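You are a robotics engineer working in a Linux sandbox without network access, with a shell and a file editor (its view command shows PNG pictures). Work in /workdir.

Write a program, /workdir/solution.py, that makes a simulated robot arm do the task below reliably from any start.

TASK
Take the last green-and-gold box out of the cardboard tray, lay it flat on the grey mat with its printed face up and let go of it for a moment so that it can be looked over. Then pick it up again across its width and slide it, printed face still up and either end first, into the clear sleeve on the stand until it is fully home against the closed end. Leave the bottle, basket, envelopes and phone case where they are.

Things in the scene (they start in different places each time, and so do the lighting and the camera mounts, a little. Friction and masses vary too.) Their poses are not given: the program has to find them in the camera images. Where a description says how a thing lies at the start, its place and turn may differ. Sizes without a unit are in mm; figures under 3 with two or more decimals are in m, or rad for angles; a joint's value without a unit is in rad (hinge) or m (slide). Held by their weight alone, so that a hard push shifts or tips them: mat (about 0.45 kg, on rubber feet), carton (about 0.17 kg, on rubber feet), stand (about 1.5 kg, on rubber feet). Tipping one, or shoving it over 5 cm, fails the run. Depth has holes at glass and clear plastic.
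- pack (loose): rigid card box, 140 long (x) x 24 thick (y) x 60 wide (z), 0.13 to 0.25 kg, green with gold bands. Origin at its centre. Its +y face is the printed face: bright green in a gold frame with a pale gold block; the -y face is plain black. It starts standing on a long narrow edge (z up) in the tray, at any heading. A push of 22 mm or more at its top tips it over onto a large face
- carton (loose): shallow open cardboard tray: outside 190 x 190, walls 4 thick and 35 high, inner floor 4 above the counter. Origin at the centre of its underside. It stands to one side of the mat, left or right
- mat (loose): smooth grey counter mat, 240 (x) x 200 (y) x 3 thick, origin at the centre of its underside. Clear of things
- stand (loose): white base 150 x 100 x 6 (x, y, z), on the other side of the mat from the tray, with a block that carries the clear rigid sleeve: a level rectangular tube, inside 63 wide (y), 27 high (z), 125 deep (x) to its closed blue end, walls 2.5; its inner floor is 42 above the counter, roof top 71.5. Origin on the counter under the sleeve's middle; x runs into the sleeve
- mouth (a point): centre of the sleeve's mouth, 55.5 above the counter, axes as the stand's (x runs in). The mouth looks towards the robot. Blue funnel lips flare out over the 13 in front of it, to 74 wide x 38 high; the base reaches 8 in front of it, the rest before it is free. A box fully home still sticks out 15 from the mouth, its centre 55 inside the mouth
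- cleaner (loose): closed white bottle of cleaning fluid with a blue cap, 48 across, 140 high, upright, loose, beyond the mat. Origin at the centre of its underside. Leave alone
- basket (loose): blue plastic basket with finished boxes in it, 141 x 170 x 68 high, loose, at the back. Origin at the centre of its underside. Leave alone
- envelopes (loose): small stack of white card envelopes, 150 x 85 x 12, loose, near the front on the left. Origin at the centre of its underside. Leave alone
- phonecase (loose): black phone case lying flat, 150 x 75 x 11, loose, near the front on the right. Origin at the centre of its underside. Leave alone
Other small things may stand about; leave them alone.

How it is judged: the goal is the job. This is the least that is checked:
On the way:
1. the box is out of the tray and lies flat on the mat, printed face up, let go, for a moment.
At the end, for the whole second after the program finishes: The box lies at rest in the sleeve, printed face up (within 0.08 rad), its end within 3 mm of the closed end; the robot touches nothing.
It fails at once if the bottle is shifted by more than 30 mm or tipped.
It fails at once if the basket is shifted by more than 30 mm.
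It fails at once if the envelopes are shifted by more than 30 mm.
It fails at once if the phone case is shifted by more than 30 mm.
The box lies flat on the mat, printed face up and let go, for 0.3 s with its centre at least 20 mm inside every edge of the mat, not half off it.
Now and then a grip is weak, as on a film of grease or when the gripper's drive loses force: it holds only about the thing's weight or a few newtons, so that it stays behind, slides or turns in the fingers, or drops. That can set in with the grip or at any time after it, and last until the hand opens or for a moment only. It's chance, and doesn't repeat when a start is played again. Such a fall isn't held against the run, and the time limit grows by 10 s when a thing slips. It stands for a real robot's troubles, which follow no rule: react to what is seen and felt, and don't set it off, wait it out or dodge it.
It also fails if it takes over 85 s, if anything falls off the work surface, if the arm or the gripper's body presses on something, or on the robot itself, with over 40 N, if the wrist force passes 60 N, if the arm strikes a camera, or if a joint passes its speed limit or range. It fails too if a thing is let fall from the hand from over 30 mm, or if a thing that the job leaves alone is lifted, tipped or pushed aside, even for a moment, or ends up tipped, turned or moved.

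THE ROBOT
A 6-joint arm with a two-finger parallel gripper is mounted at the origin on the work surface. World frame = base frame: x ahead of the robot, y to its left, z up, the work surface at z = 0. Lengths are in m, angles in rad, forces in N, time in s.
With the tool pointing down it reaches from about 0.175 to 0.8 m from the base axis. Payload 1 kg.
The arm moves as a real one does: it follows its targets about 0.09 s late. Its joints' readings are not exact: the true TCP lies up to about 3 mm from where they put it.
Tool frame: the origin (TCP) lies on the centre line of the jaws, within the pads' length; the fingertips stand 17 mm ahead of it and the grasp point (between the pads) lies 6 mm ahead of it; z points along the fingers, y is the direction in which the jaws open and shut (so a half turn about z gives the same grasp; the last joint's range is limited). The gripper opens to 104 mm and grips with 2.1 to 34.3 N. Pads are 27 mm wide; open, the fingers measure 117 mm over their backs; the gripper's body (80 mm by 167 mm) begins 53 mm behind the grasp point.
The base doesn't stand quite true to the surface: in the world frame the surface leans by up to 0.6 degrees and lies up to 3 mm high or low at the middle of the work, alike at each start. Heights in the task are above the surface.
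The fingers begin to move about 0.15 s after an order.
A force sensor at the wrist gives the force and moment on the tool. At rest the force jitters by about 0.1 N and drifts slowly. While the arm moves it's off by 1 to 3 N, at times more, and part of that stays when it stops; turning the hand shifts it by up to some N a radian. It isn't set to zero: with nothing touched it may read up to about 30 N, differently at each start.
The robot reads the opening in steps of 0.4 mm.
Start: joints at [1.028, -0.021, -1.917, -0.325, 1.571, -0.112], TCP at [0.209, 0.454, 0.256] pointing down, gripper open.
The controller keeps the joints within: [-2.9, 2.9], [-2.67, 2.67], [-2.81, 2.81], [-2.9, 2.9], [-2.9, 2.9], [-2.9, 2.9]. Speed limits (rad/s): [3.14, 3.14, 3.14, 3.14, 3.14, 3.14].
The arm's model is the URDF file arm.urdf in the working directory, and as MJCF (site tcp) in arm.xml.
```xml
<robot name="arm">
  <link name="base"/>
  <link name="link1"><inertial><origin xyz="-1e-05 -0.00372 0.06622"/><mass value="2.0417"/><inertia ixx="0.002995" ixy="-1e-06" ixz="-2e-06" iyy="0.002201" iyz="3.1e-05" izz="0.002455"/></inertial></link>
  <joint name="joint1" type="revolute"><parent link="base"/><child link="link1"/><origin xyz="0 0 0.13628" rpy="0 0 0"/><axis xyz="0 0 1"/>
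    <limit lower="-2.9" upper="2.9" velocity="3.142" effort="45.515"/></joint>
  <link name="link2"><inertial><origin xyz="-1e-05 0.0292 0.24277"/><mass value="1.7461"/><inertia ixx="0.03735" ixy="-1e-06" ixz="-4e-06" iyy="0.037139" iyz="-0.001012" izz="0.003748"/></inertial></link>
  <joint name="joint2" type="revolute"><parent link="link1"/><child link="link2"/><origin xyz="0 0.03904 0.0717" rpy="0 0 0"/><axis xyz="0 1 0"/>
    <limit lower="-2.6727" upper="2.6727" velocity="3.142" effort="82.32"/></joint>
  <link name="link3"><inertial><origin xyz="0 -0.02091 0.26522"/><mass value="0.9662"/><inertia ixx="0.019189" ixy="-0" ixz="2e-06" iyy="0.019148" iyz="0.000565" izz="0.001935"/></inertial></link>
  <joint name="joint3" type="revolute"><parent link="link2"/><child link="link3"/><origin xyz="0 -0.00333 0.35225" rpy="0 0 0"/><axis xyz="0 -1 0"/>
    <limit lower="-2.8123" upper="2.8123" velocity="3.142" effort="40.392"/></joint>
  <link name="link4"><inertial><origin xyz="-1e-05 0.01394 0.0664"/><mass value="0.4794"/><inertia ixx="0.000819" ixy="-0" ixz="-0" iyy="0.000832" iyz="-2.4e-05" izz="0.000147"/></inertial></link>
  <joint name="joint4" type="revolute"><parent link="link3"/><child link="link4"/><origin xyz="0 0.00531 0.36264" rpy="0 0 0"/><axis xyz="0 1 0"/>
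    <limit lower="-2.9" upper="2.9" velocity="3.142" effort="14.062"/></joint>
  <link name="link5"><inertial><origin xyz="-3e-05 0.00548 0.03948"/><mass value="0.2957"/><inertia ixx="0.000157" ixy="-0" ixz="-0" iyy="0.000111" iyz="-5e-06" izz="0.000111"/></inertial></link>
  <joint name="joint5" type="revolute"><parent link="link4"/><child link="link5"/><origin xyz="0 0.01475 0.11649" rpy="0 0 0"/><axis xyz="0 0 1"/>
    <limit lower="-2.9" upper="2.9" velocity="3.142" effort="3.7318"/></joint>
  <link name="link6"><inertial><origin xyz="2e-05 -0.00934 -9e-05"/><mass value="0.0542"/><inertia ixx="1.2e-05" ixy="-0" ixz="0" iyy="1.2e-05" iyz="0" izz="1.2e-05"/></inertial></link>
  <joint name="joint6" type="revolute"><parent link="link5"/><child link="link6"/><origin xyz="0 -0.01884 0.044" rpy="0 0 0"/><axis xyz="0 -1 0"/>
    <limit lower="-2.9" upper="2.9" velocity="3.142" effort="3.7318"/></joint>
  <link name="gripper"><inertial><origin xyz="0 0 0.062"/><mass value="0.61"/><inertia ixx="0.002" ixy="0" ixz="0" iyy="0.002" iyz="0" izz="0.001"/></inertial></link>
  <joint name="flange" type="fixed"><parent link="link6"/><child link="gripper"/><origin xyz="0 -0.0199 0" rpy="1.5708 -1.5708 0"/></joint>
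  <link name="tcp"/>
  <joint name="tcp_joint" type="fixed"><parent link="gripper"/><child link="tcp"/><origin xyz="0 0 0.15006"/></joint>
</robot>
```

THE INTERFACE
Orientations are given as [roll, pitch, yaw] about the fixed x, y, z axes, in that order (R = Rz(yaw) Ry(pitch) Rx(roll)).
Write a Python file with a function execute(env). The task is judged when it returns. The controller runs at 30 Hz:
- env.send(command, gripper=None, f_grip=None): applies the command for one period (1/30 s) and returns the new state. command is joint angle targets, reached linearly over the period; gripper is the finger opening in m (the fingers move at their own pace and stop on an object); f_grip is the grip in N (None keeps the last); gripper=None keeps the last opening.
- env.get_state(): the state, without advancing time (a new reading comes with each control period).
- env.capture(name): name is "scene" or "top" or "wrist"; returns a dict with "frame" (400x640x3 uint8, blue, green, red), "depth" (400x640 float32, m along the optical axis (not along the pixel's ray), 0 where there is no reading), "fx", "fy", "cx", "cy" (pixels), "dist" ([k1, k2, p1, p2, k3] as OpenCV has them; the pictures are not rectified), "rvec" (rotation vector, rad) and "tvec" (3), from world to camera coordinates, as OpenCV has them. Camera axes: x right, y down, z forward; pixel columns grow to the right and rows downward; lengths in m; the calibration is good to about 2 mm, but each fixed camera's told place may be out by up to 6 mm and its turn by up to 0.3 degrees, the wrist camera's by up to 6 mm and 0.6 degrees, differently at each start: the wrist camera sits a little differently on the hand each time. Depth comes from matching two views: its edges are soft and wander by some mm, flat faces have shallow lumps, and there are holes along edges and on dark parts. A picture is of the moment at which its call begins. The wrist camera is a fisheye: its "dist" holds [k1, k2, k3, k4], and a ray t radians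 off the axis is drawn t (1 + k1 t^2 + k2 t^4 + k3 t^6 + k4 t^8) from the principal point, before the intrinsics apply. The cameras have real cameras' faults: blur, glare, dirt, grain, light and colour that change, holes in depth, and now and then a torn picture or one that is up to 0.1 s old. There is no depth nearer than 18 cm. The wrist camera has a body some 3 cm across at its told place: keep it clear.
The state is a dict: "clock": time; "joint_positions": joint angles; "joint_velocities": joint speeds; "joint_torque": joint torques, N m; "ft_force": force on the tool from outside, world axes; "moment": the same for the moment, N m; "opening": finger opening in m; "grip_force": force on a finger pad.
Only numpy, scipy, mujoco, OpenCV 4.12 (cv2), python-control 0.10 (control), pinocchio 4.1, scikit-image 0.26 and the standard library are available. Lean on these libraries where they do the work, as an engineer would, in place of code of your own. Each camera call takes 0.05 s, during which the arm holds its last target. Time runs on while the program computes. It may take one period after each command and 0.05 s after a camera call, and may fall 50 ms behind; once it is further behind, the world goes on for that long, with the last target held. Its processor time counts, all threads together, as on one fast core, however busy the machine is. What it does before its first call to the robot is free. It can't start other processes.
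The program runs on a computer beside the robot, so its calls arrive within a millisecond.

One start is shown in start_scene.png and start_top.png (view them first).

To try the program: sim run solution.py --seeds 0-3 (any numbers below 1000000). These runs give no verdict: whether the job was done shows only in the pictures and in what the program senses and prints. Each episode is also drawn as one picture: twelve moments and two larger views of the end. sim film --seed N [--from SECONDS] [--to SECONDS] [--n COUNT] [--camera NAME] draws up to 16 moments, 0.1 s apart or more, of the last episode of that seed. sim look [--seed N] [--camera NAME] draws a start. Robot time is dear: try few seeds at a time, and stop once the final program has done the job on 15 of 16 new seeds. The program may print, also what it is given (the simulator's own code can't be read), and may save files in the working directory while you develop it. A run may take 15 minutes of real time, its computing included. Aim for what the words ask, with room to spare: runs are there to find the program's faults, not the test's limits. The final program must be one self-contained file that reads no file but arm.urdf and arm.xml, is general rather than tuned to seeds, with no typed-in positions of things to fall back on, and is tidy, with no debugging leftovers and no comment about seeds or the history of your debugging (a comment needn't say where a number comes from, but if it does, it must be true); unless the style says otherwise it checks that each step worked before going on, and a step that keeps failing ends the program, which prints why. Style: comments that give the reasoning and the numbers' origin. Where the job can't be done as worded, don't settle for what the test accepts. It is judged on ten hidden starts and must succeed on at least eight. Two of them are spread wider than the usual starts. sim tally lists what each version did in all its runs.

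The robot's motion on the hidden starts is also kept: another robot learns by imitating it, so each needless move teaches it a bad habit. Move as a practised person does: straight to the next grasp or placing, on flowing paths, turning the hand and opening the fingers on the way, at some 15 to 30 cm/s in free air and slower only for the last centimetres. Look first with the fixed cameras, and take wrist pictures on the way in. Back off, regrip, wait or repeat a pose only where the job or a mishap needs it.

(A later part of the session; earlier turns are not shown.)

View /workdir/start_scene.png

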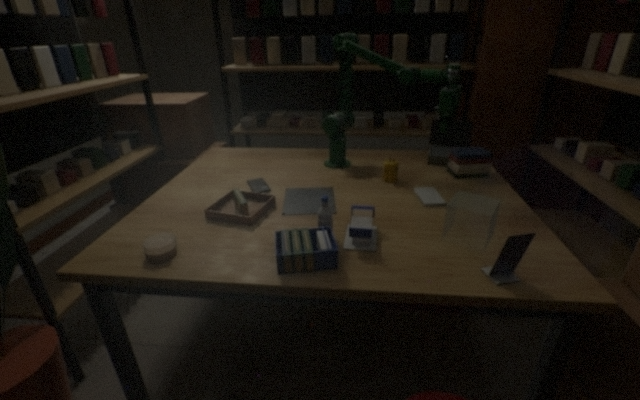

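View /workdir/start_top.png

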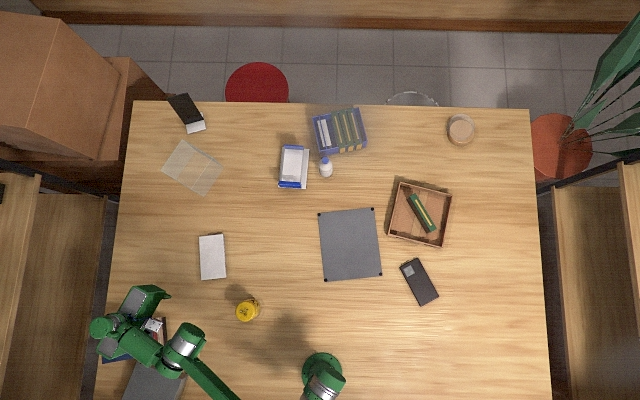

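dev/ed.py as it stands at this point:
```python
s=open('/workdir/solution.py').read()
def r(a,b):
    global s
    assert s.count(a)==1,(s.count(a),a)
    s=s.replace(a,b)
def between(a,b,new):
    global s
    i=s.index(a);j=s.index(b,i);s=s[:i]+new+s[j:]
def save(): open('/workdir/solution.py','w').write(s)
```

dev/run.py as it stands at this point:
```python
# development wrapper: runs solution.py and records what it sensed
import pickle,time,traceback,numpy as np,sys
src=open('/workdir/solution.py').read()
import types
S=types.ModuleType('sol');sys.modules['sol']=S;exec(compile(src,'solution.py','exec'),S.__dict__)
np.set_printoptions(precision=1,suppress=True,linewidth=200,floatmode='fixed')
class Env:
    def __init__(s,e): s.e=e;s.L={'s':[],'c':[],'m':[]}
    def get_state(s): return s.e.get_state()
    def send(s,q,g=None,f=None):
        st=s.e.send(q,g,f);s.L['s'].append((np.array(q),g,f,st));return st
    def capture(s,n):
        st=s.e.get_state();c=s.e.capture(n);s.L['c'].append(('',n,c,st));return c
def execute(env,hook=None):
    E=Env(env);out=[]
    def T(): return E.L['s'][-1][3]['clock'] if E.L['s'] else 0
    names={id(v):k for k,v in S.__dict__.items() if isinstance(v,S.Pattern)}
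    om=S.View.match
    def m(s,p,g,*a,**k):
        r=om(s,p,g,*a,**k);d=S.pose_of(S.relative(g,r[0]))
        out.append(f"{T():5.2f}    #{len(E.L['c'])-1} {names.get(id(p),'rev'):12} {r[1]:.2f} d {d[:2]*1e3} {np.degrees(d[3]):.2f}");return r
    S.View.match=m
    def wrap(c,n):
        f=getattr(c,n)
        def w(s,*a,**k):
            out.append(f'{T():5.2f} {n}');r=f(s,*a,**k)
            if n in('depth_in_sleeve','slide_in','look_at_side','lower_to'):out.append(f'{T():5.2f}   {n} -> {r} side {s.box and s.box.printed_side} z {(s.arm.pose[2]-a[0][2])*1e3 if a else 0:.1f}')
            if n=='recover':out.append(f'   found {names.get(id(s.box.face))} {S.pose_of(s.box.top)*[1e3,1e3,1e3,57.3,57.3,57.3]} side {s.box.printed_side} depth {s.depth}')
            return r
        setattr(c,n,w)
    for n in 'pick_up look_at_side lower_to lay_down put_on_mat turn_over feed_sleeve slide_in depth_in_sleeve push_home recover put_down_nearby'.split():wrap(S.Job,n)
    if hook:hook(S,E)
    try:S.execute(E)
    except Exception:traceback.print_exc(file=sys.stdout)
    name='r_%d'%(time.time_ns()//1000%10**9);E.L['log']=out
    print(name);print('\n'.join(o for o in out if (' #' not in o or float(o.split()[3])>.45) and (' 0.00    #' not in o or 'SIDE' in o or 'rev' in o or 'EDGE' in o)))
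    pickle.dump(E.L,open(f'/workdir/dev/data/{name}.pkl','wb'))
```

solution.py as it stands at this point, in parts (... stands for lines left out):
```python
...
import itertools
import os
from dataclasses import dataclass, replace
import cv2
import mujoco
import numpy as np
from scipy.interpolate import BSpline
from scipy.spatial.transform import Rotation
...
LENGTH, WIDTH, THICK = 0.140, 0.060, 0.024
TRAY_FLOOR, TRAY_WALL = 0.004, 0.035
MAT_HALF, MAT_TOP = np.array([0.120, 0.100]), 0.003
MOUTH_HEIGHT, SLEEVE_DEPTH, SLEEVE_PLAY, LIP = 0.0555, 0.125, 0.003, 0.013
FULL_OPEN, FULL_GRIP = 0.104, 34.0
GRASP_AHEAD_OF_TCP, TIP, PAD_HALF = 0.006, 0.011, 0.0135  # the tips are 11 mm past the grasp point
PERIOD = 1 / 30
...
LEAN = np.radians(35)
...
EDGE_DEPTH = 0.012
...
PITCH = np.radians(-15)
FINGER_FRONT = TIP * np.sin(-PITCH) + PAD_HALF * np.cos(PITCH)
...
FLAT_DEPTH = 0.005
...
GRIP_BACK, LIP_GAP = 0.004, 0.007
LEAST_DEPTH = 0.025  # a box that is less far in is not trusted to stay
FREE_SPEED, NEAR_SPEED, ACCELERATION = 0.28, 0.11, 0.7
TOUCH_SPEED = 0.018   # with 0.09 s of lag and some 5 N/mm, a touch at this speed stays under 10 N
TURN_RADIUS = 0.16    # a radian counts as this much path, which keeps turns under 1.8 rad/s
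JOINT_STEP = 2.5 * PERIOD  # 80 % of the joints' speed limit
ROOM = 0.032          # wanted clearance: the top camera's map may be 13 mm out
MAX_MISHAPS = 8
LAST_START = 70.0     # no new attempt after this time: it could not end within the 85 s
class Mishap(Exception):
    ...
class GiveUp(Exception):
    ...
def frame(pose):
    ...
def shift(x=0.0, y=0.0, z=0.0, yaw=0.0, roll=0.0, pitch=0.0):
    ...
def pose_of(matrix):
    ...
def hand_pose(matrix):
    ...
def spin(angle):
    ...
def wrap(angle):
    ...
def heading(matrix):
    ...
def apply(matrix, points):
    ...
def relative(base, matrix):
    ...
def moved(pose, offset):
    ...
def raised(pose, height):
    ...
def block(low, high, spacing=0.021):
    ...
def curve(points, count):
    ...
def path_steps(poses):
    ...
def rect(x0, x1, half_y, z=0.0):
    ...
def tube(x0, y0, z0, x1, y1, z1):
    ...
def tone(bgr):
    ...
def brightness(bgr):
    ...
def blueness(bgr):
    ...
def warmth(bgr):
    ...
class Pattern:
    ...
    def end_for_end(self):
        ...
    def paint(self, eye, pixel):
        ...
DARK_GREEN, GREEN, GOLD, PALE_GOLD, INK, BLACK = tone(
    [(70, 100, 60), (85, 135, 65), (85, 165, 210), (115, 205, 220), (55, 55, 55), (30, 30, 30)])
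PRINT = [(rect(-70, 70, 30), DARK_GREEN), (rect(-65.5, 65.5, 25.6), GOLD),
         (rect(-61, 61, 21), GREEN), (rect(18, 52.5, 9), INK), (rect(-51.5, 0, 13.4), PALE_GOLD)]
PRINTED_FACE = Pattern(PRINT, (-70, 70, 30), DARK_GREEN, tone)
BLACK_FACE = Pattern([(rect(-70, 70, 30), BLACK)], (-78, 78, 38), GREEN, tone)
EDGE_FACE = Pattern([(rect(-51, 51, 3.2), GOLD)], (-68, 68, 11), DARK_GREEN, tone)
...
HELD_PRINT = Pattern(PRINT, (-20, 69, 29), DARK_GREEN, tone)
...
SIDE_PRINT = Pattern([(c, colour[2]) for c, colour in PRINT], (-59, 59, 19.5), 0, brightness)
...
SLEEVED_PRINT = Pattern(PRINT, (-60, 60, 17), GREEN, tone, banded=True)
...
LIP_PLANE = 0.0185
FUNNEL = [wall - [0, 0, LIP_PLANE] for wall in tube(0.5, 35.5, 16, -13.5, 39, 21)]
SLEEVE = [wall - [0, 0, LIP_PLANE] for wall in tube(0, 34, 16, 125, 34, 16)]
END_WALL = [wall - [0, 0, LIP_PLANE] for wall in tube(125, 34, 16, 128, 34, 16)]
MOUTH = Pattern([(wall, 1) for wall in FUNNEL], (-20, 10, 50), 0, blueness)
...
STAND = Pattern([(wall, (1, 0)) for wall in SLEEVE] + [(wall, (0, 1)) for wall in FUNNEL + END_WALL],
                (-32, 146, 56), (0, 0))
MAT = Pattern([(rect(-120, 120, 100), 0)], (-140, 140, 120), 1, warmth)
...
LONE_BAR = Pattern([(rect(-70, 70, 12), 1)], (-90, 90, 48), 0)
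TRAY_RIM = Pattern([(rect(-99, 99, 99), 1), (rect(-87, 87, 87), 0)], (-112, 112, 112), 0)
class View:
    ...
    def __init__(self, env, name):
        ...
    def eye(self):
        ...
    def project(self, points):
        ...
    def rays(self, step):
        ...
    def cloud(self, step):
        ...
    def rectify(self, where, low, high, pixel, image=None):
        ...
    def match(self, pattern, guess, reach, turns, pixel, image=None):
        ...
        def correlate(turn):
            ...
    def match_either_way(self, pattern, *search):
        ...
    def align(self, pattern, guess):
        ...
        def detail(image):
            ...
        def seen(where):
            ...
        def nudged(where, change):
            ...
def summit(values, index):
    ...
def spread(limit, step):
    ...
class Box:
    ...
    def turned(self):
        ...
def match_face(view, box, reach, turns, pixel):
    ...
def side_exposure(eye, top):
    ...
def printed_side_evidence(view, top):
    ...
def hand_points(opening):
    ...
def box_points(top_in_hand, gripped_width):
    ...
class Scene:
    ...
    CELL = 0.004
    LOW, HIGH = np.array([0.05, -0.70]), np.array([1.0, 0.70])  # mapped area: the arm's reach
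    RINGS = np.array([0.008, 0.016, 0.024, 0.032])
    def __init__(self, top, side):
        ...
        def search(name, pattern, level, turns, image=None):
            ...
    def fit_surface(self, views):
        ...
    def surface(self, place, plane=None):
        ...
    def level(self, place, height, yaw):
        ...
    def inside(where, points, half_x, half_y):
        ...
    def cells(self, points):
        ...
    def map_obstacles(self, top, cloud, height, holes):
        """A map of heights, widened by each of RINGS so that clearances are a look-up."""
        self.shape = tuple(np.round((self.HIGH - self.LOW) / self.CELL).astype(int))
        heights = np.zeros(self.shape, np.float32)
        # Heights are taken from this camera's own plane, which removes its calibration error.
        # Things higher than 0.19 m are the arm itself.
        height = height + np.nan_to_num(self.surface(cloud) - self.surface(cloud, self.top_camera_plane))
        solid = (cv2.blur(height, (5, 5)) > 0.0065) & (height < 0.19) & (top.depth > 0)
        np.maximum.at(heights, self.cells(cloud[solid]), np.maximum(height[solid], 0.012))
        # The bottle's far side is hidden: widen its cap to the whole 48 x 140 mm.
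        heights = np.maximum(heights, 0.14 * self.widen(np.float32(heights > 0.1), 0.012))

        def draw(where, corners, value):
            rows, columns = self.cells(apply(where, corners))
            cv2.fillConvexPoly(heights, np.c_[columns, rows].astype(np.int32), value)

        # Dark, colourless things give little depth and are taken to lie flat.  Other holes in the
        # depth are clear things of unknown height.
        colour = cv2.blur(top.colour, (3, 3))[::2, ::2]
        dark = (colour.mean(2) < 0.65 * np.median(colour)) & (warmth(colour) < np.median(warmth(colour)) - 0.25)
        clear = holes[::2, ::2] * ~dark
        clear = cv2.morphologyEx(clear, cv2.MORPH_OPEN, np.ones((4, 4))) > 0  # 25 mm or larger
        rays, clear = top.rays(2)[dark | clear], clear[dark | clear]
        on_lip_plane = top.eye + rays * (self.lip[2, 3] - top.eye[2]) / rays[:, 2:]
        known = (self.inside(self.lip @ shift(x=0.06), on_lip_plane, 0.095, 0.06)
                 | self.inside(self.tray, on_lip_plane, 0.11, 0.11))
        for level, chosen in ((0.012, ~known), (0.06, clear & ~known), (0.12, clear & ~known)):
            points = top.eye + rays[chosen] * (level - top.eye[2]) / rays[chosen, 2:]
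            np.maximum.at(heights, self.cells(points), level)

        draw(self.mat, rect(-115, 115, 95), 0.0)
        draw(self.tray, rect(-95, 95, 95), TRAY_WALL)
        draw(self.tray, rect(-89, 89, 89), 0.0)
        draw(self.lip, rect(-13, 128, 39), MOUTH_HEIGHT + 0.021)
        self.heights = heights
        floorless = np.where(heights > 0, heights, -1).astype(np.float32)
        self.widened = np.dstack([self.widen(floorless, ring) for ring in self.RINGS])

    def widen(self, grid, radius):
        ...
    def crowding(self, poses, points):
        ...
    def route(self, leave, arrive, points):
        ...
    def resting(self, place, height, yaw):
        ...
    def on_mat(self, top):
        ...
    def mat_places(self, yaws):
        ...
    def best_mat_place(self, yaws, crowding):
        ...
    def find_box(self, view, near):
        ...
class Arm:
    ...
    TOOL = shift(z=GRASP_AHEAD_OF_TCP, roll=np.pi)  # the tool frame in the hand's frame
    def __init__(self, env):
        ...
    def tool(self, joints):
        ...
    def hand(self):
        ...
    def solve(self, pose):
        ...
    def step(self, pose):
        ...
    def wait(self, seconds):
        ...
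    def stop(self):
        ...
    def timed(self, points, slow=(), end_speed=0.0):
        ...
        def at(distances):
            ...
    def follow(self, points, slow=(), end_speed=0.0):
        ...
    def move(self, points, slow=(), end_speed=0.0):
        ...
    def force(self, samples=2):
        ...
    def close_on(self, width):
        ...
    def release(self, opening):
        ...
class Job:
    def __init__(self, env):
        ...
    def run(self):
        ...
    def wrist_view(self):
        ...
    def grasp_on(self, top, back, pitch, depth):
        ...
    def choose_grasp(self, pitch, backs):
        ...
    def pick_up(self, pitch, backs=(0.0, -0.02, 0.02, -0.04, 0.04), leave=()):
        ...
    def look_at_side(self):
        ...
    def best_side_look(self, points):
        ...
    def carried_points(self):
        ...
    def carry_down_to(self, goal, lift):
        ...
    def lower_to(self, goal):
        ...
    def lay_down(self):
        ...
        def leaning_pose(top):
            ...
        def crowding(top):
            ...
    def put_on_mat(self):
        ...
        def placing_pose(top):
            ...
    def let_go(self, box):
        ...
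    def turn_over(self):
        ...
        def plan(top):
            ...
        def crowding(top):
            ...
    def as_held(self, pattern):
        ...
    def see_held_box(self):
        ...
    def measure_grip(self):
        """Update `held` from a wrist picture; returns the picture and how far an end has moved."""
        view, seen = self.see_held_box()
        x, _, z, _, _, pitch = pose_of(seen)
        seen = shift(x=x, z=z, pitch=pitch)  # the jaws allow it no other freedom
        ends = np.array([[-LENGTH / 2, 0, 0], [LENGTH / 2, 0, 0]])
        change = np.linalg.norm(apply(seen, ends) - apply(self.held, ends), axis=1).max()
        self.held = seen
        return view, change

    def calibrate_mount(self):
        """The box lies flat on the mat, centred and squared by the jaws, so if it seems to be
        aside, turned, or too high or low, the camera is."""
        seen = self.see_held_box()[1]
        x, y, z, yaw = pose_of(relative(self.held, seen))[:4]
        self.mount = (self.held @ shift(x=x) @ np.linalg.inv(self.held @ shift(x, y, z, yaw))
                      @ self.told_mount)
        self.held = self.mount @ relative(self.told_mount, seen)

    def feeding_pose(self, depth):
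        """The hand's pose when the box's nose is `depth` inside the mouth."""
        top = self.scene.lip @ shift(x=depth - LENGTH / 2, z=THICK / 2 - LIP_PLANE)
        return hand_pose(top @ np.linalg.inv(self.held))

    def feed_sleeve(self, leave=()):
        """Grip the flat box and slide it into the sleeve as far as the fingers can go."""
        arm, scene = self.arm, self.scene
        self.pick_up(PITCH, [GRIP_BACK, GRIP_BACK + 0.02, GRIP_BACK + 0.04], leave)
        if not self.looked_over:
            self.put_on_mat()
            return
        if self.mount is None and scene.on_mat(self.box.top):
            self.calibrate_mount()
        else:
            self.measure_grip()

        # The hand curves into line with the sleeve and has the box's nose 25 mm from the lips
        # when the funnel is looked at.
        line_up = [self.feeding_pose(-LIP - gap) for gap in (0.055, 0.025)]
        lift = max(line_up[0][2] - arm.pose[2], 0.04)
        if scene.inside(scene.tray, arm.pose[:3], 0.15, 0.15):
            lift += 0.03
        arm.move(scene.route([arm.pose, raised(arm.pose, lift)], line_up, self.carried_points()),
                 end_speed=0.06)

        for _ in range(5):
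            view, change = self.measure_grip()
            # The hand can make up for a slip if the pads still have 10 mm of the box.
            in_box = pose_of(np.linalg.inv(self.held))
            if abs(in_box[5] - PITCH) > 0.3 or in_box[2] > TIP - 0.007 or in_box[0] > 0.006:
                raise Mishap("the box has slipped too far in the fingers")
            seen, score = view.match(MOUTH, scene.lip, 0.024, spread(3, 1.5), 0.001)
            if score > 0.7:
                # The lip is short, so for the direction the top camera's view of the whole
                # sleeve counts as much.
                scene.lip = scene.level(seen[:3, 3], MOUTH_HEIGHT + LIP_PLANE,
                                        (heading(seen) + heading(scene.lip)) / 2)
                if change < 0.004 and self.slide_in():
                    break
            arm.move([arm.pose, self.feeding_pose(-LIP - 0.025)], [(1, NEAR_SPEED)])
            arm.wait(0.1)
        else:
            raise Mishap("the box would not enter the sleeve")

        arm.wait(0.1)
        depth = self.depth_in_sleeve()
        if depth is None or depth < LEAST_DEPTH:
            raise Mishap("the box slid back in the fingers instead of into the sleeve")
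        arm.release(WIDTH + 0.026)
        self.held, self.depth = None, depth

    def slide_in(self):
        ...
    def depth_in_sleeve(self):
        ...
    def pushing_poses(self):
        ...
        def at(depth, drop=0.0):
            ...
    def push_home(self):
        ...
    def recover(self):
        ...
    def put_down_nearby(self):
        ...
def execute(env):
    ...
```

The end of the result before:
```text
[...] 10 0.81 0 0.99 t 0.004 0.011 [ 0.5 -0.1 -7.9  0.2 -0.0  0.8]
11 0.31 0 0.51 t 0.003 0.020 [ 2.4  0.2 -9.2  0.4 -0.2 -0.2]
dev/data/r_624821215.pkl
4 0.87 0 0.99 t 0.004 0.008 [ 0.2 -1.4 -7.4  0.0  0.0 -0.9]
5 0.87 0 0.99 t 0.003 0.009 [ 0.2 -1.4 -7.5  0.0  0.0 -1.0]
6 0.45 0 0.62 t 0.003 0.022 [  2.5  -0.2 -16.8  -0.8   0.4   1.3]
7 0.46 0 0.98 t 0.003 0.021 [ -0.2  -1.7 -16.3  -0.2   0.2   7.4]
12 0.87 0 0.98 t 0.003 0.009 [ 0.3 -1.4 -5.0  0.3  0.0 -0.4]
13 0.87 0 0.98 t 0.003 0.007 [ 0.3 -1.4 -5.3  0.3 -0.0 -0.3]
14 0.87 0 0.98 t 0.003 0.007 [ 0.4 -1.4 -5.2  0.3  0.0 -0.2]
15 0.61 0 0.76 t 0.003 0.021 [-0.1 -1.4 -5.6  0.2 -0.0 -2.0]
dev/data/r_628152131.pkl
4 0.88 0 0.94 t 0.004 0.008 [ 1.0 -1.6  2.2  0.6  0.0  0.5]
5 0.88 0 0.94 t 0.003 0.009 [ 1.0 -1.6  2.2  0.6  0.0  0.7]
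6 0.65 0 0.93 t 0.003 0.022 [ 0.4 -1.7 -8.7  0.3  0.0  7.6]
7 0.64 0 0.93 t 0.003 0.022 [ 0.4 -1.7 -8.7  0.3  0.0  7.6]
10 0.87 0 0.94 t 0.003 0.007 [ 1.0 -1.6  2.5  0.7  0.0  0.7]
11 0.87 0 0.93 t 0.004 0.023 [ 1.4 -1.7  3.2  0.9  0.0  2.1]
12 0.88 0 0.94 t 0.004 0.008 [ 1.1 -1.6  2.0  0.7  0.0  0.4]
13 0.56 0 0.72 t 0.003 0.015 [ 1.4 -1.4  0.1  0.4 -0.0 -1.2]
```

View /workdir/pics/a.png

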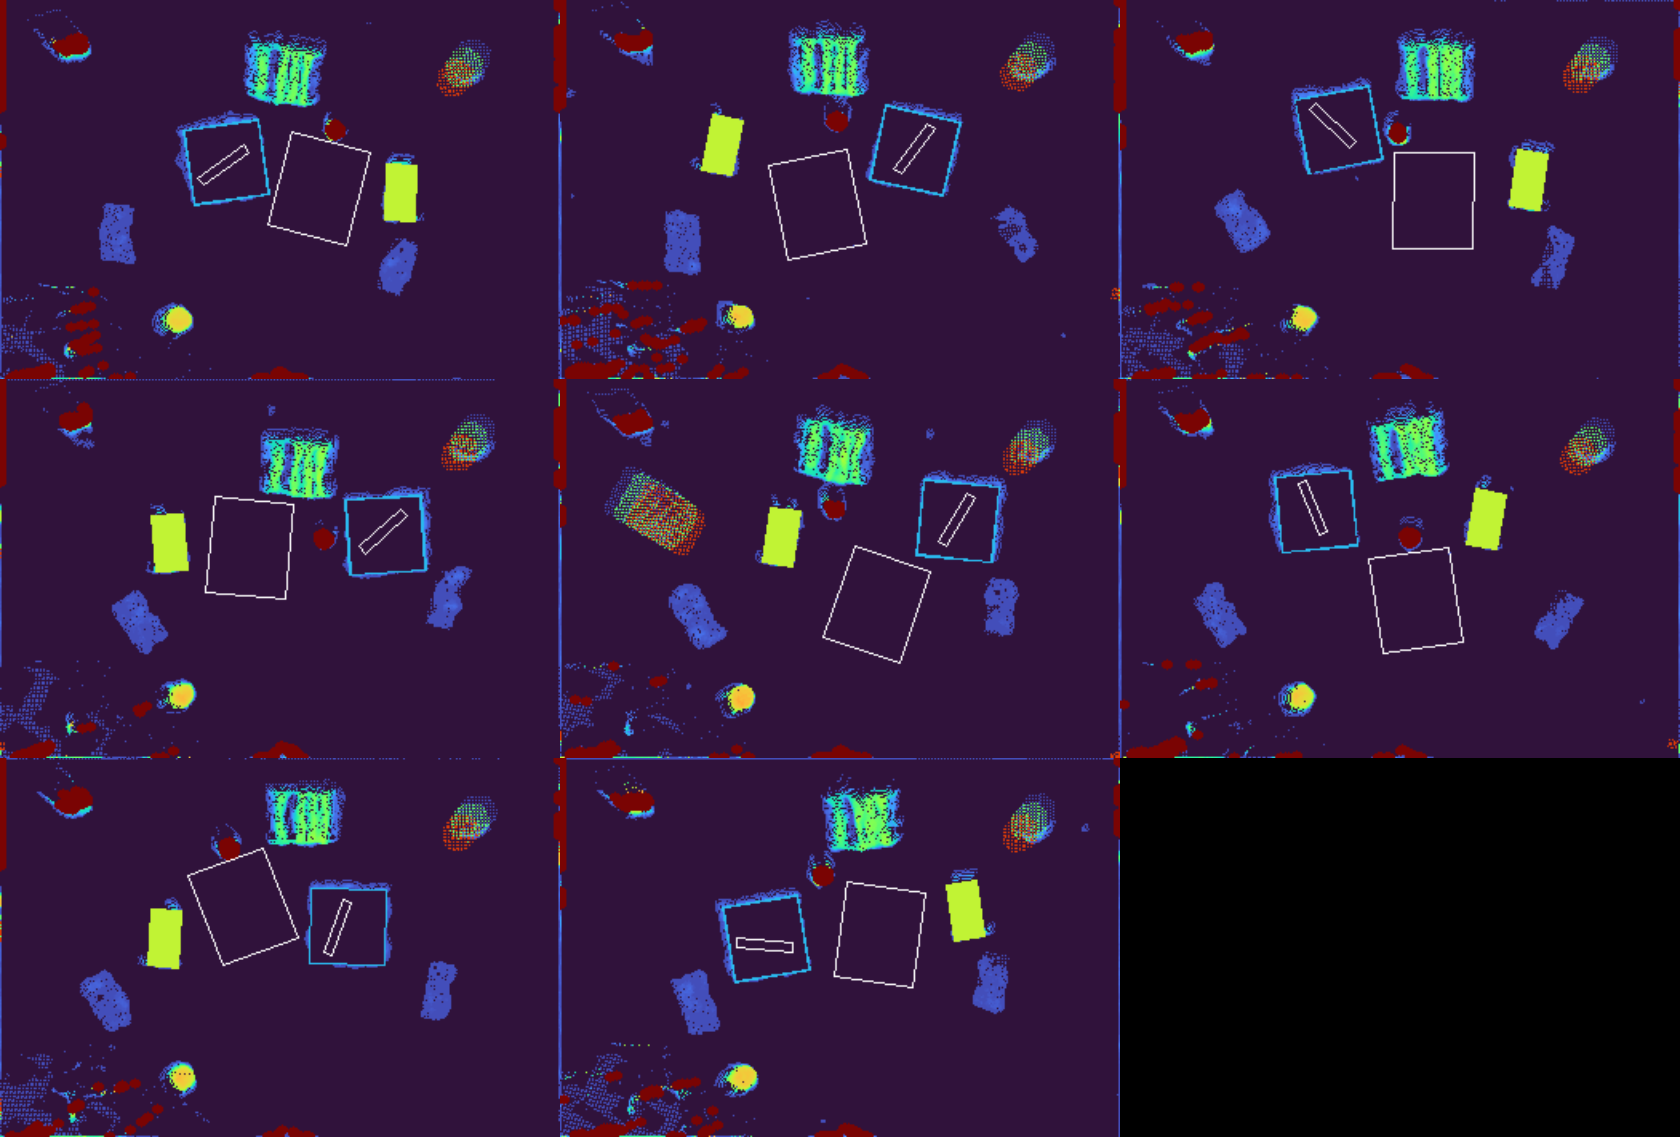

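```bash
cd /workdir; python - <<'E'
import sys;sys.path.insert(0,'dev');from ed import *
r("0.65 * np.median(colour)","0.8 * np.median(colour)")
r('''"""Update `held` from a wrist picture; returns the picture and how far an end has moved."""''','''"""Update `held` from a wrist picture.  Returns the picture and whether the box slipped."""''')
between("        change = np.linalg.norm(apply(seen","    def calibrate_mount","""        # The pitch reads up to 2 deg wrong, which is 2.5 mm at the ends; the funnel takes more.
        slipped = np.linalg.norm(apply(seen, ends) - apply(self.held, ends), axis=1).max() > 0.0035
        if slipped:
            self.held = seen
        return view, slipped

""")
between("        self.mount = (self.held @ shift(x=x)","    def feeding_pose","""        seen, self.held = self.held @ shift(x, y, z, yaw), self.held @ shift(x=x)
        self.mount = self.held @ relative(seen, self.told_mount)

""")
r("""        seen = self.see_held_box()[1]
        x, y, z, yaw = pose_of(relative(self.held, seen))[:4]""","""        x, y, z, yaw = pose_of(relative(self.held, self.see_held_box()[1]))[:4]""")
r("view, change = self.measure_grip()","view, slipped = self.measure_grip()")
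r("if change < 0.004 and self.slide_in()","if not slipped and self.slide_in()")
save()
s=open('dev/run.py').read()
s=s.replace("    if hook:","""    oa=S.View.align
    def al(s,p,g):
        r=oa(s,p,g);out.append(f"{T():5.2f}    align {r[1]:.2f}");return r
    S.View.align=al
    osee=S.Job.see_held_box
    def see(s):
        r=osee(s);out.append(f"{T():5.2f}    held {S.pose_of(S.relative(s.held,r[1]))*[1e3,1e3,1e3,57.3,57.3,57.3]}");return r
    S.Job.see_held_box=see
    oro=S.Scene.route
    def ro(s,l,a,p):
        r=oro(s,l,a,p);c=s.crowding(S.curve(r,32)[1:-1],p);out.append(f"{T():5.2f}    route {(r[len(l)]-(l[-1]+a[0])/2)[:3]*1e3} crowd max {c.max():.2f} sum {c.sum():.2f}");return r
    S.Scene.route=ro
    if hook:""").replace("    print(name);","""    g=np.array([[x[3]['clock'],x[3]['grip_force'],x[3]['opening'],x[1],x[2]] for x in E.L['s']]);w=(g[:,3]==0)&(g[:,4]>30)&(g[:,1]<28)&(np.r_[0,0,g[:-2,1]]>30)
    print('grip dips at',g[w,0]);print(name);""").replace(">.45)",">.45 and 'HELD' not in o)")
open('dev/run.py','w').write(s)
E
sim run dev/run.py --seeds 9-14
```

```text
seed 9: ran (15.87 s, 0.2 s of it while the program computed)
  peaks (forces smoothed over 0.04 s; joint_speed as a share of its limit): {'wrist_N': 10.59, 'joint_speed': 0.56}
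  printed:
    The box is home in the sleeve.
    grip dips at []
    r_879441611
     0.00    #2 EDGE_FACE    0.62 d [1.0 3.4] 2.78
     0.00    #2 rev          0.88 d [-2.1  8.1] 0.00
     0.00 lay_down
     0.00 pick_up
     0.00    route [0.0 0.0 0.0] crowd max 0.00 sum 0.00
     2.42    #3 EDGE_FACE    0.89 d [-11.3  -2.9] 0.23
     3.40    route [ 0.0 -0.0  0.0] crowd max 0.56 sum 1.49
     5.10 lower_to
     5.57   lower_to -> None side -1.0 z 1.0
     6.10 feed_sleeve
     6.10 pick_up
     6.97    #4 rev          0.85 d [ 1.6 -0.3] 0.16
     8.02    #5 rev          0.77 d [ 0.2 -2.3] 0.00
     8.02    align 0.97
     8.02    held [-0.1 -2.5  2.2 -0.0  0.0 -0.2]
     8.02    route [0.0 0.0 0.0] crowd max 0.06 sum 0.12
     9.13    #6 rev          0.78 d [0.1 0.0] 0.00
     9.13    align 0.97
     9.13    held [ 0.0 -0.0  0.0  0.1 -0.0 -0.2]
     9.13    #6 MOUTH        0.90 d [-8.3 -0.8] 0.71
     9.13 slide_in
    10.35   slide_in -> True side 0.0 z 0.0
    10.45 depth_in_sleeve
    10.45    #7 MOUTH        0.92 d [-1.3 -0.9] 0.00
    10.45    #7 rev          0.74 d [-31.1   1.3] 0.00
    10.45   depth_in_sleeve -> 0.03892092117667198 side 0.0 z 0.0
    10.70 push_home
    11.97 depth_in_sleeve
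    11.97    #8 MOUTH        0.74 d [ 1.4 -0.1] 0.00
    11.97    #8 rev          0.84 d [-22.9   0.4] 0.00
    11.97   depth_in_sleeve -> 0.047091518886387344 side 0.0 z 0.0
    13.95 depth_in_sleeve
    13.95    #9 MOUTH        0.89 d [-1.5 -1.0] 0.00
    13.95    #9 rev          0.90 d [56.1  1.5] 0.00
    13.95   depth_in_sleeve -> 0.12611896472424267 side 0.0 z 0.0
seed 10: ran (17.93 s, 0.22 s of it while the program computed)
  peaks (forces smoothed over 0.04 s; joint_speed as a share of its limit): {'wrist_N': 13.59, 'joint_speed': 0.48}
  printed:
    The box is home in the sleeve.
    grip dips at []
    r_879013029
     0.00    #2 EDGE_FACE    0.66 d [ 1.6 -3.3] 1.19
     0.00    #2 SIDE_PRINT   0.89 d [0.6 2.3] 0.00
     0.00    #2 SIDE_PRINT   0.68 d [-8.7 12.4] 0.00
     0.00 lay_down
     0.00 pick_up
     0.00    route [0.0 0.0 0.0] crowd max 0.00 sum 0.00
     2.63 look_at_side
     2.63    #3 EDGE_FACE    0.76 d [-0.9  4.8] 0.77
     2.63    #3 SIDE_PRINT   0.94 d [0.9 1.2] -0.00
     2.63   look_at_side -> None side 1.1505775700455223 z 0.0
     3.78    #4 EDGE_FACE    0.83 d [-3.3  2.2] 0.72
     4.80    route [-36.6 -16.2   0.0] crowd max 0.06 sum 0.19
     6.67 lower_to
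     7.27   lower_to -> None side 1.1505775700455223 z -0.8
     7.80 feed_sleeve
     7.80 pick_up
     8.67    #5 PRINTED_FACE 0.76 d [1.8 1.6] 0.05
     9.72    align 0.96
     9.72    held [-1.0  3.8 -7.6  0.1 -0.0 -0.3]
     9.72    route [0.0 0.0 0.0] crowd max 0.06 sum 0.12
    10.93    align 0.95
    10.93    held [ 0.0  0.0 -0.2  0.0  0.0 -0.4]
    10.93    #7 MOUTH        0.96 d [-1.9  0.5] 0.69
    10.93 slide_in
    12.25   slide_in -> True side 0.0 z 0.0
    12.35 depth_in_sleeve
    12.35    #8 MOUTH        0.92 d [-1.5 -1.3] -0.00
    12.35    #8 SLEEVED_PRINT 0.65 d [-29.6   1.6] -0.00
    12.35   depth_in_sleeve -> 0.04038050436973567 side 0.0 z 0.0
    12.60 push_home
    13.80 depth_in_sleeve
    13.80    #9 MOUTH        0.73 d [ 0.3 -0.2] -0.00
    13.80    #9 SLEEVED_PRINT 0.84 d [-28.9   1.3] -0.00
    13.80   depth_in_sleeve -> 0.04113747924566273 side 0.0 z 0.0
    16.02 depth_in_sleeve
    16.02    #10 MOUTH        0.85 d [-0.4 -1.1] -0.00
    16.02    #10 SLEEVED_PRINT 0.92 d [56.4  2.2] -0.00
    16.02   depth_in_sleeve -> 0.12638590171933178 side 0.0 z 0.0
seed 11: ran (16.87 s, 0.21 s of it while the program computed)
  peaks (forces smoothed over 0.04 s; joint_speed as a share of its limit): {'wrist_N': 10.36, 'joint_speed': 0.53}
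  printed:
    The box is home in the sleeve.
    grip dips at [4.4]
    r_883330156
     0.00    #2 EDGE_FACE    0.71 d [-1.8 -3.5] 1.97
     0.00    #2 SIDE_PRINT   0.77 d [2.1 2.0] 0.00
     0.00 lay_down
     0.00 pick_up
     0.00    route [0.0 0.0 0.0] crowd max 0.00 sum 0.00
     2.59 look_at_side
     2.59    #3 EDGE_FACE    0.86 d [ 1.0 -7.4] 0.03
     2.59    #3 SIDE_PRINT   0.92 d [-0.7  0.1] -0.00
     2.59   look_at_side -> None side 1.0 z 0.0
     3.24    #4 EDGE_FACE    0.81 d [-0.6 -7.5] 0.10
     4.26    route [ 0.0 -0.0  0.0] crowd max 0.25 sum 0.75
     5.99 lower_to
     6.56   lower_to -> None side 1.0 z -0.0
     7.09 feed_sleeve
     7.09 pick_up
     7.96    #5 PRINTED_FACE 0.77 d [ 1.5 -2.1] -0.13
     9.01    align 0.95
     9.01    held [-1.3 -1.9 -8.3  0.2 -0.0  1.2]
     9.01    route [0.0 0.0 0.0] crowd max 0.06 sum 0.06
    10.56    align 0.96
    10.56    held [-0.0  0.0 -0.0 -0.1  0.0  1.2]
    10.56    #7 MOUTH        0.96 d [5.8 1.0] 0.11
    10.56 slide_in
    12.01   slide_in -> True side 0.0 z 0.0
    12.11 depth_in_sleeve
    12.11    #8 MOUTH        0.93 d [-2.1 -0.8] 0.00
    12.11    #8 SLEEVED_PRINT 0.73 d [-28.8   0.9] 0.00
    12.11   depth_in_sleeve -> 0.04120082764327524 side 0.0 z 0.0
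    12.36 push_home
    14.96 depth_in_sleeve
    14.96    #9 MOUTH        0.86 d [-2.3 -0.9] 0.00
    14.96    #9 SLEEVED_PRINT 0.91 d [57.0  1.0] 0.00
    14.96   depth_in_sleeve -> 0.12696963324025276 side 0.0 z 0.0
seed 12: ran (15.23 s, 0.22 s of it while the program computed)
  peaks (forces smoothed over 0.04 s; joint_speed as a share of its limit): {'wrist_N': 9.95, 'joint_speed': 0.5}
  printed:
    The box is home in the sleeve.
    grip dips at []
    r_876888236
     0.00    #2 EDGE_FACE    0.69 d [1.8 3.2] -2.15
     0.00    #2 rev          0.57 d [ -2.2 -11.8] -0.00
     0.00    #2 rev          0.90 d [-3.8 -5.1] -0.00
     0.00 lay_down
     0.00 pick_up
     0.00    route [0.0 0.0 0.0] crowd max 0.00 sum 0.00
     2.30    #3 EDGE_FACE    0.90 d [-6.3 -2.2] 0.38
     3.32    route [ 0.0 -0.0  0.0] crowd max 0.25 sum 0.75
     5.22 lower_to
     5.72   lower_to -> None side -1.0 z 1.2
     6.25 feed_sleeve
     6.25 pick_up
     7.12    #4 rev          0.81 d [2.2 2.1] 0.34
     8.17    #5 rev          0.83 d [1.6 0.8] 0.00
     8.17    align 0.98
     8.17    held [ 0.9  0.3  5.5 -0.1  0.0 -0.7]
     8.17    route [0.0 0.0 0.0] crowd max 0.06 sum 0.12
     9.18    #6 rev          0.86 d [0.1 0.1] 0.00
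     9.18    align 0.97
     9.18    held [-0.0 -0.0 -0.2  0.0  0.0 -0.9]
     9.18    #6 MOUTH        0.97 d [ 1.1 -3.3] 0.17
     9.18 slide_in
    10.57   slide_in -> True side 0.0 z 0.0
    10.67 depth_in_sleeve
    10.67    #7 MOUTH        0.93 d [-1.3 -0.9] -0.00
    10.67    #7 rev          0.68 d [-31.4   1.1] -0.00
    10.67   depth_in_sleeve -> 0.03864519461989402 side 0.0 z 0.0
    10.92 push_home
    13.32 depth_in_sleeve
    13.32    #8 MOUTH        0.90 d [-1.4 -1.0] -0.00
    13.32    #8 rev          0.91 d [56.0  1.8] -0.00
    13.32   depth_in_sleeve -> 0.12595577699691057 side 0.0 z 0.0
seed 13: stopped at 32.10 s: the program stopped with an error, or used up its computing time (32.1 s, 0.17 s of it while the program computed)
  peaks (forces smoothed over 0.04 s; joint_speed as a share of its limit): {'wrist_N': 1.36, 'joint_speed': 0.35}
  printed:
    Traceback (most recent call last):
      File "/workdir/dev/run.py", line 50, in execute
        pickle.dump(E.L,open(f'/workdir/dev/data/{name}.pkl','wb'))
        ~~~~~~~~~~~^^^^^^^^^^^^^^^^^^^^^^^^^^^^^^^^^^^^^^^^^^^^^^^^
    OSError: [Errno 27] File too large
    3.1 s: the box does not lie as expected
    6.8 s: the box does not lie as expected
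    10.4 s: the box does not lie as expected
    14.0 s: the box does not lie as expected
    17.6 s: the box does not lie as expected
    21.2 s: the box does not lie as expected
    24.9 s: the box does not lie as expected
    28.5 s: the box does not lie as expected
    32.1 s: the box does not lie as expected
    Stopped: 9 steps went wrong; the last: the box does not lie as expected.
    grip dips at []
    r_926520150
     0.00    #2 EDGE_FACE    0.61 d [-3.1  4.5] -0.88
     0.00    #2 rev          0.55 d [-1.5  0.8] 0.00
     0.00 lay_down
     0.00 pick_up
     0.00    route [0.0 0.0 0.0] crowd max 0.00 sum 0.00
     2.58    #3 EDGE_FACE    0.49 d [ 3.6 -8.2] 0.49
     2.77    #4 EDGE_FACE    0.49 d [ 3.9 -8.0] 0.35
     2.95    #5 EDGE_FACE    0.49 d [ 4.0 -7.9] 0.35
     3.13 recover
     5.20    #8 EDGE_FACE    0.73 d [-0.1  0.1] -0.01
     5.20    #8 rev          0.70 d [-6.9 -0.4] 0.00
       found EDGE_FACE [517.9 350.9  70.3 102.1   0.0   0.0] side 0.949996996432233 depth None
     5.20 lay_down
     5.20 pick_up
     6.23    #10 EDGE_FACE    0.51 d [-3.7 -0.0] 0.09
     6.42    #11 EDGE_FACE    0.51 d [-3.1 -0.0] 0.13
     6.60    #12 EDGE_FACE    0.50 d [-3.1  0.0] 0.05
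     6.78 recover
     8.85    #15 EDGE_FACE    0.73 d [ 0.9 -0.2] -0.48
     8.85    #15 rev          0.71 d [ -7.5 -18.0] -0.00
       found EDGE_FACE [517.8 350.8  70.3 102.2   0.0   0.0] side 0.9499994005029999 depth None
     8.85 lay_down
     8.85 pick_up
     9.85    #17 EDGE_FACE    0.51 d [-3.9 -0.0] -0.02
    10.03    #18 EDGE_FACE    0.51 d [-3.2  0.0] -0.02
    10.22    #19 EDGE_FACE    0.50 d [-3.2  0.0] -0.03
    10.40 recover
    12.47    #22 EDGE_FACE    0.75 d [0.9 0.0] -0.16
    12.47    #22 rev          0.74 d [-2.4 -6.6] 0.00
       found EDGE_FACE [517.9 350.8  70.3 102.1   0.0   0.0] side 0.7391981816376414 depth None
    12.47 lay_down
    12.47 pick_up
    13.47    #24 EDGE_FACE    0.51 d [-4.0 -0.1] 0.03
    13.65    #25 EDGE_FACE    0.51 d [-3.2 -0.0] 0.04
    13.83    #26 EDGE_FACE    0.50 d [-3.3  0.0] 0.01
    14.02 recover
    16.08    #29 EDGE_FACE    0.75 d [1.0 0.0] -0.30
    16.08    #29 rev          0.73 d [ -3.7 -18.0] 0.00
       found EDGE_FACE [517.9 350.8  70.3 102.2   0.0   0.0] side 0.7699083765726054 depth None
    16.08 lay_down
    16.08 pick_up
    17.08    #31 EDGE_FACE    0.51 d [-3.9 -0.1] 0.01
    17.27    #32 EDGE_FACE    0.51 d [-3.2 -0.0] 0.02
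    17.45    #33 EDGE_FACE    0.50 d [-3.2  0.0] -0.02
    17.63 recover
    19.70    #36 EDGE_FACE    0.75 d [1.0 0.1] -0.27
    19.70    #36 rev          0.76 d [  0.1 -18.0] -0.00
       found EDGE_FACE [517.9 350.7  70.3 102.1   0.0   0.0] side 0.9499999859084213 depth None
    19.70 lay_down
    19.70 pick_up
    20.70    #38 EDGE_FACE    0.51 d [-4.0 -0.1] 0.02
    20.88    #39 EDGE_FACE    0.51 d [-3.2 -0.0] 0.04
    21.07    #40 EDGE_FACE    0.50 d [-3.3  0.0] -0.01
    21.25 recover
    23.32    #43 EDGE_FACE    0.75 d [0.9 0.0] -0.22
    23.32    #43 rev          0.73 d [ -4.1 -18.0] 0.00
       found EDGE_FACE [517.9 350.8  70.3 102.2   0.0   0.0] side 0.9499999949760527 depth None
    23.32 lay_down
    23.32 pick_up
    24.32    #45 EDGE_FACE    0.51 d [-3.9 -0.1] 0.02
    24.50    #46 EDGE_FACE    0.51 d [-3.2 -0.0] 0.02
    24.68    #47 EDGE_FACE    0.50 d [-3.2  0.0] -0.00
    24.87 recover
    26.93    #50 EDGE_FACE    0.74 d [0.9 0.0] -0.16
    26.93    #50 rev          0.75 d [ -3.5 -12.1] 0.00
       found EDGE_FACE [517.9 350.8  70.3 102.1   0.0   0.0] side 0.9499999712345354 depth None
    26.93 lay_down
    26.93 pick_up
    27.93    #52 EDGE_FACE    0.51 d [-3.8 -0.1] 0.04
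    28.12    #53 EDGE_FACE    0.51 d [-3.1 -0.0] 0.06
    28.30    #54 EDGE_FACE    0.50 d [-3.1  0.0] 0.01
    28.48 recover
    30.55    #57 EDGE_FACE    0.75 d [0.9 0.1] 0.00
    30.55    #57 rev          0.74 d [ -3.6 -12.1] -0.00
       found EDGE_FACE [517.9 350.8  70.3 102.1   0.0   0.0] side 0.9351233880941152 depth None
    30.55 lay_down
    30.55 pick_up
    31.55    #59 EDGE_FACE    0.51 d [-3.9 -0.1] 0.08
    31.73    #60 EDGE_FACE    0.51 d [-3.2 -0.1] 0.10
    31.92    #61 EDGE_FACE    0.50 d [-3.4 -0.0] 0.07
seed 14: ran (15.99 s, 0.21 s of it while the program computed)
  peaks (forces smoothed over 0.04 s; joint_speed as a share of its limit): {'wrist_N': 9.68, 'joint_speed': 0.7}
  printed:
    The box is home in the sleeve.
    grip dips at []
    r_901212729
     0.00    #2 EDGE_FACE    0.72 d [5.5 0.2] -0.30
     0.00    #2 SIDE_PRINT   0.67 d [4.4 8.3] -0.00
     0.00 lay_down
     0.00 pick_up
     0.00    route [0.0 0.0 0.0] crowd max 0.00 sum 0.00
     2.16    #3 EDGE_FACE    0.90 d [-7.7 -6.3] 0.15
     3.17    route [0.0 0.0 0.0] crowd max 0.25 sum 0.75
     5.31 lower_to
     5.88   lower_to -> None side 0.8 z -0.5
     6.41 feed_sleeve
     6.41 pick_up
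     7.28    #4 PRINTED_FACE 0.89 d [-0.5 -1.7] -0.13
     8.32    align 0.97
     8.32    held [-1.0 -1.5 -4.7  0.0 -0.0  0.7]
     8.32    route [-38.7  10.1   0.0] crowd max 0.25 sum 0.74
     9.84    align 0.97
     9.84    held [-0.0  0.0 -0.2 -0.1  0.0  0.4]
     9.84    #6 MOUTH        0.96 d [-0.9 -4.8] -0.07
     9.84 slide_in
    11.19   slide_in -> True side 0.0 z 0.0
    11.29 depth_in_sleeve
    11.29    #7 MOUTH        0.93 d [-2.2 -0.5] -0.00
    11.29    #7 SLEEVED_PRINT 0.77 d [-29.4   0.9] -0.00
    11.29   depth_in_sleeve -> 0.0406125797331333 side 0.0 z 0.0
    11.54 push_home
    14.07 depth_in_sleeve
    14.07    #8 MOUTH        0.87 d [-2.4 -0.6] -0.00
    14.07    #8 SLEEVED_PRINT 0.87 d [56.7  1.1] -0.00
    14.07   depth_in_sleeve -> 0.1267229074239731 side 0.0 z 0.0
seed 9 drawn, picture: /workdir/pics/film_24_9.png
seed 10 drawn, picture: /workdir/pics/film_24_10.png
seed 11 drawn, picture: /workdir/pics/film_24_11.png
seed 12 drawn, picture: /workdir/pics/film_24_12.png
seed 13 drawn, picture: /workdir/pics/film_24_13.png
seed 14 drawn, picture: /workdir/pics/film_24_14.png
6 run
```

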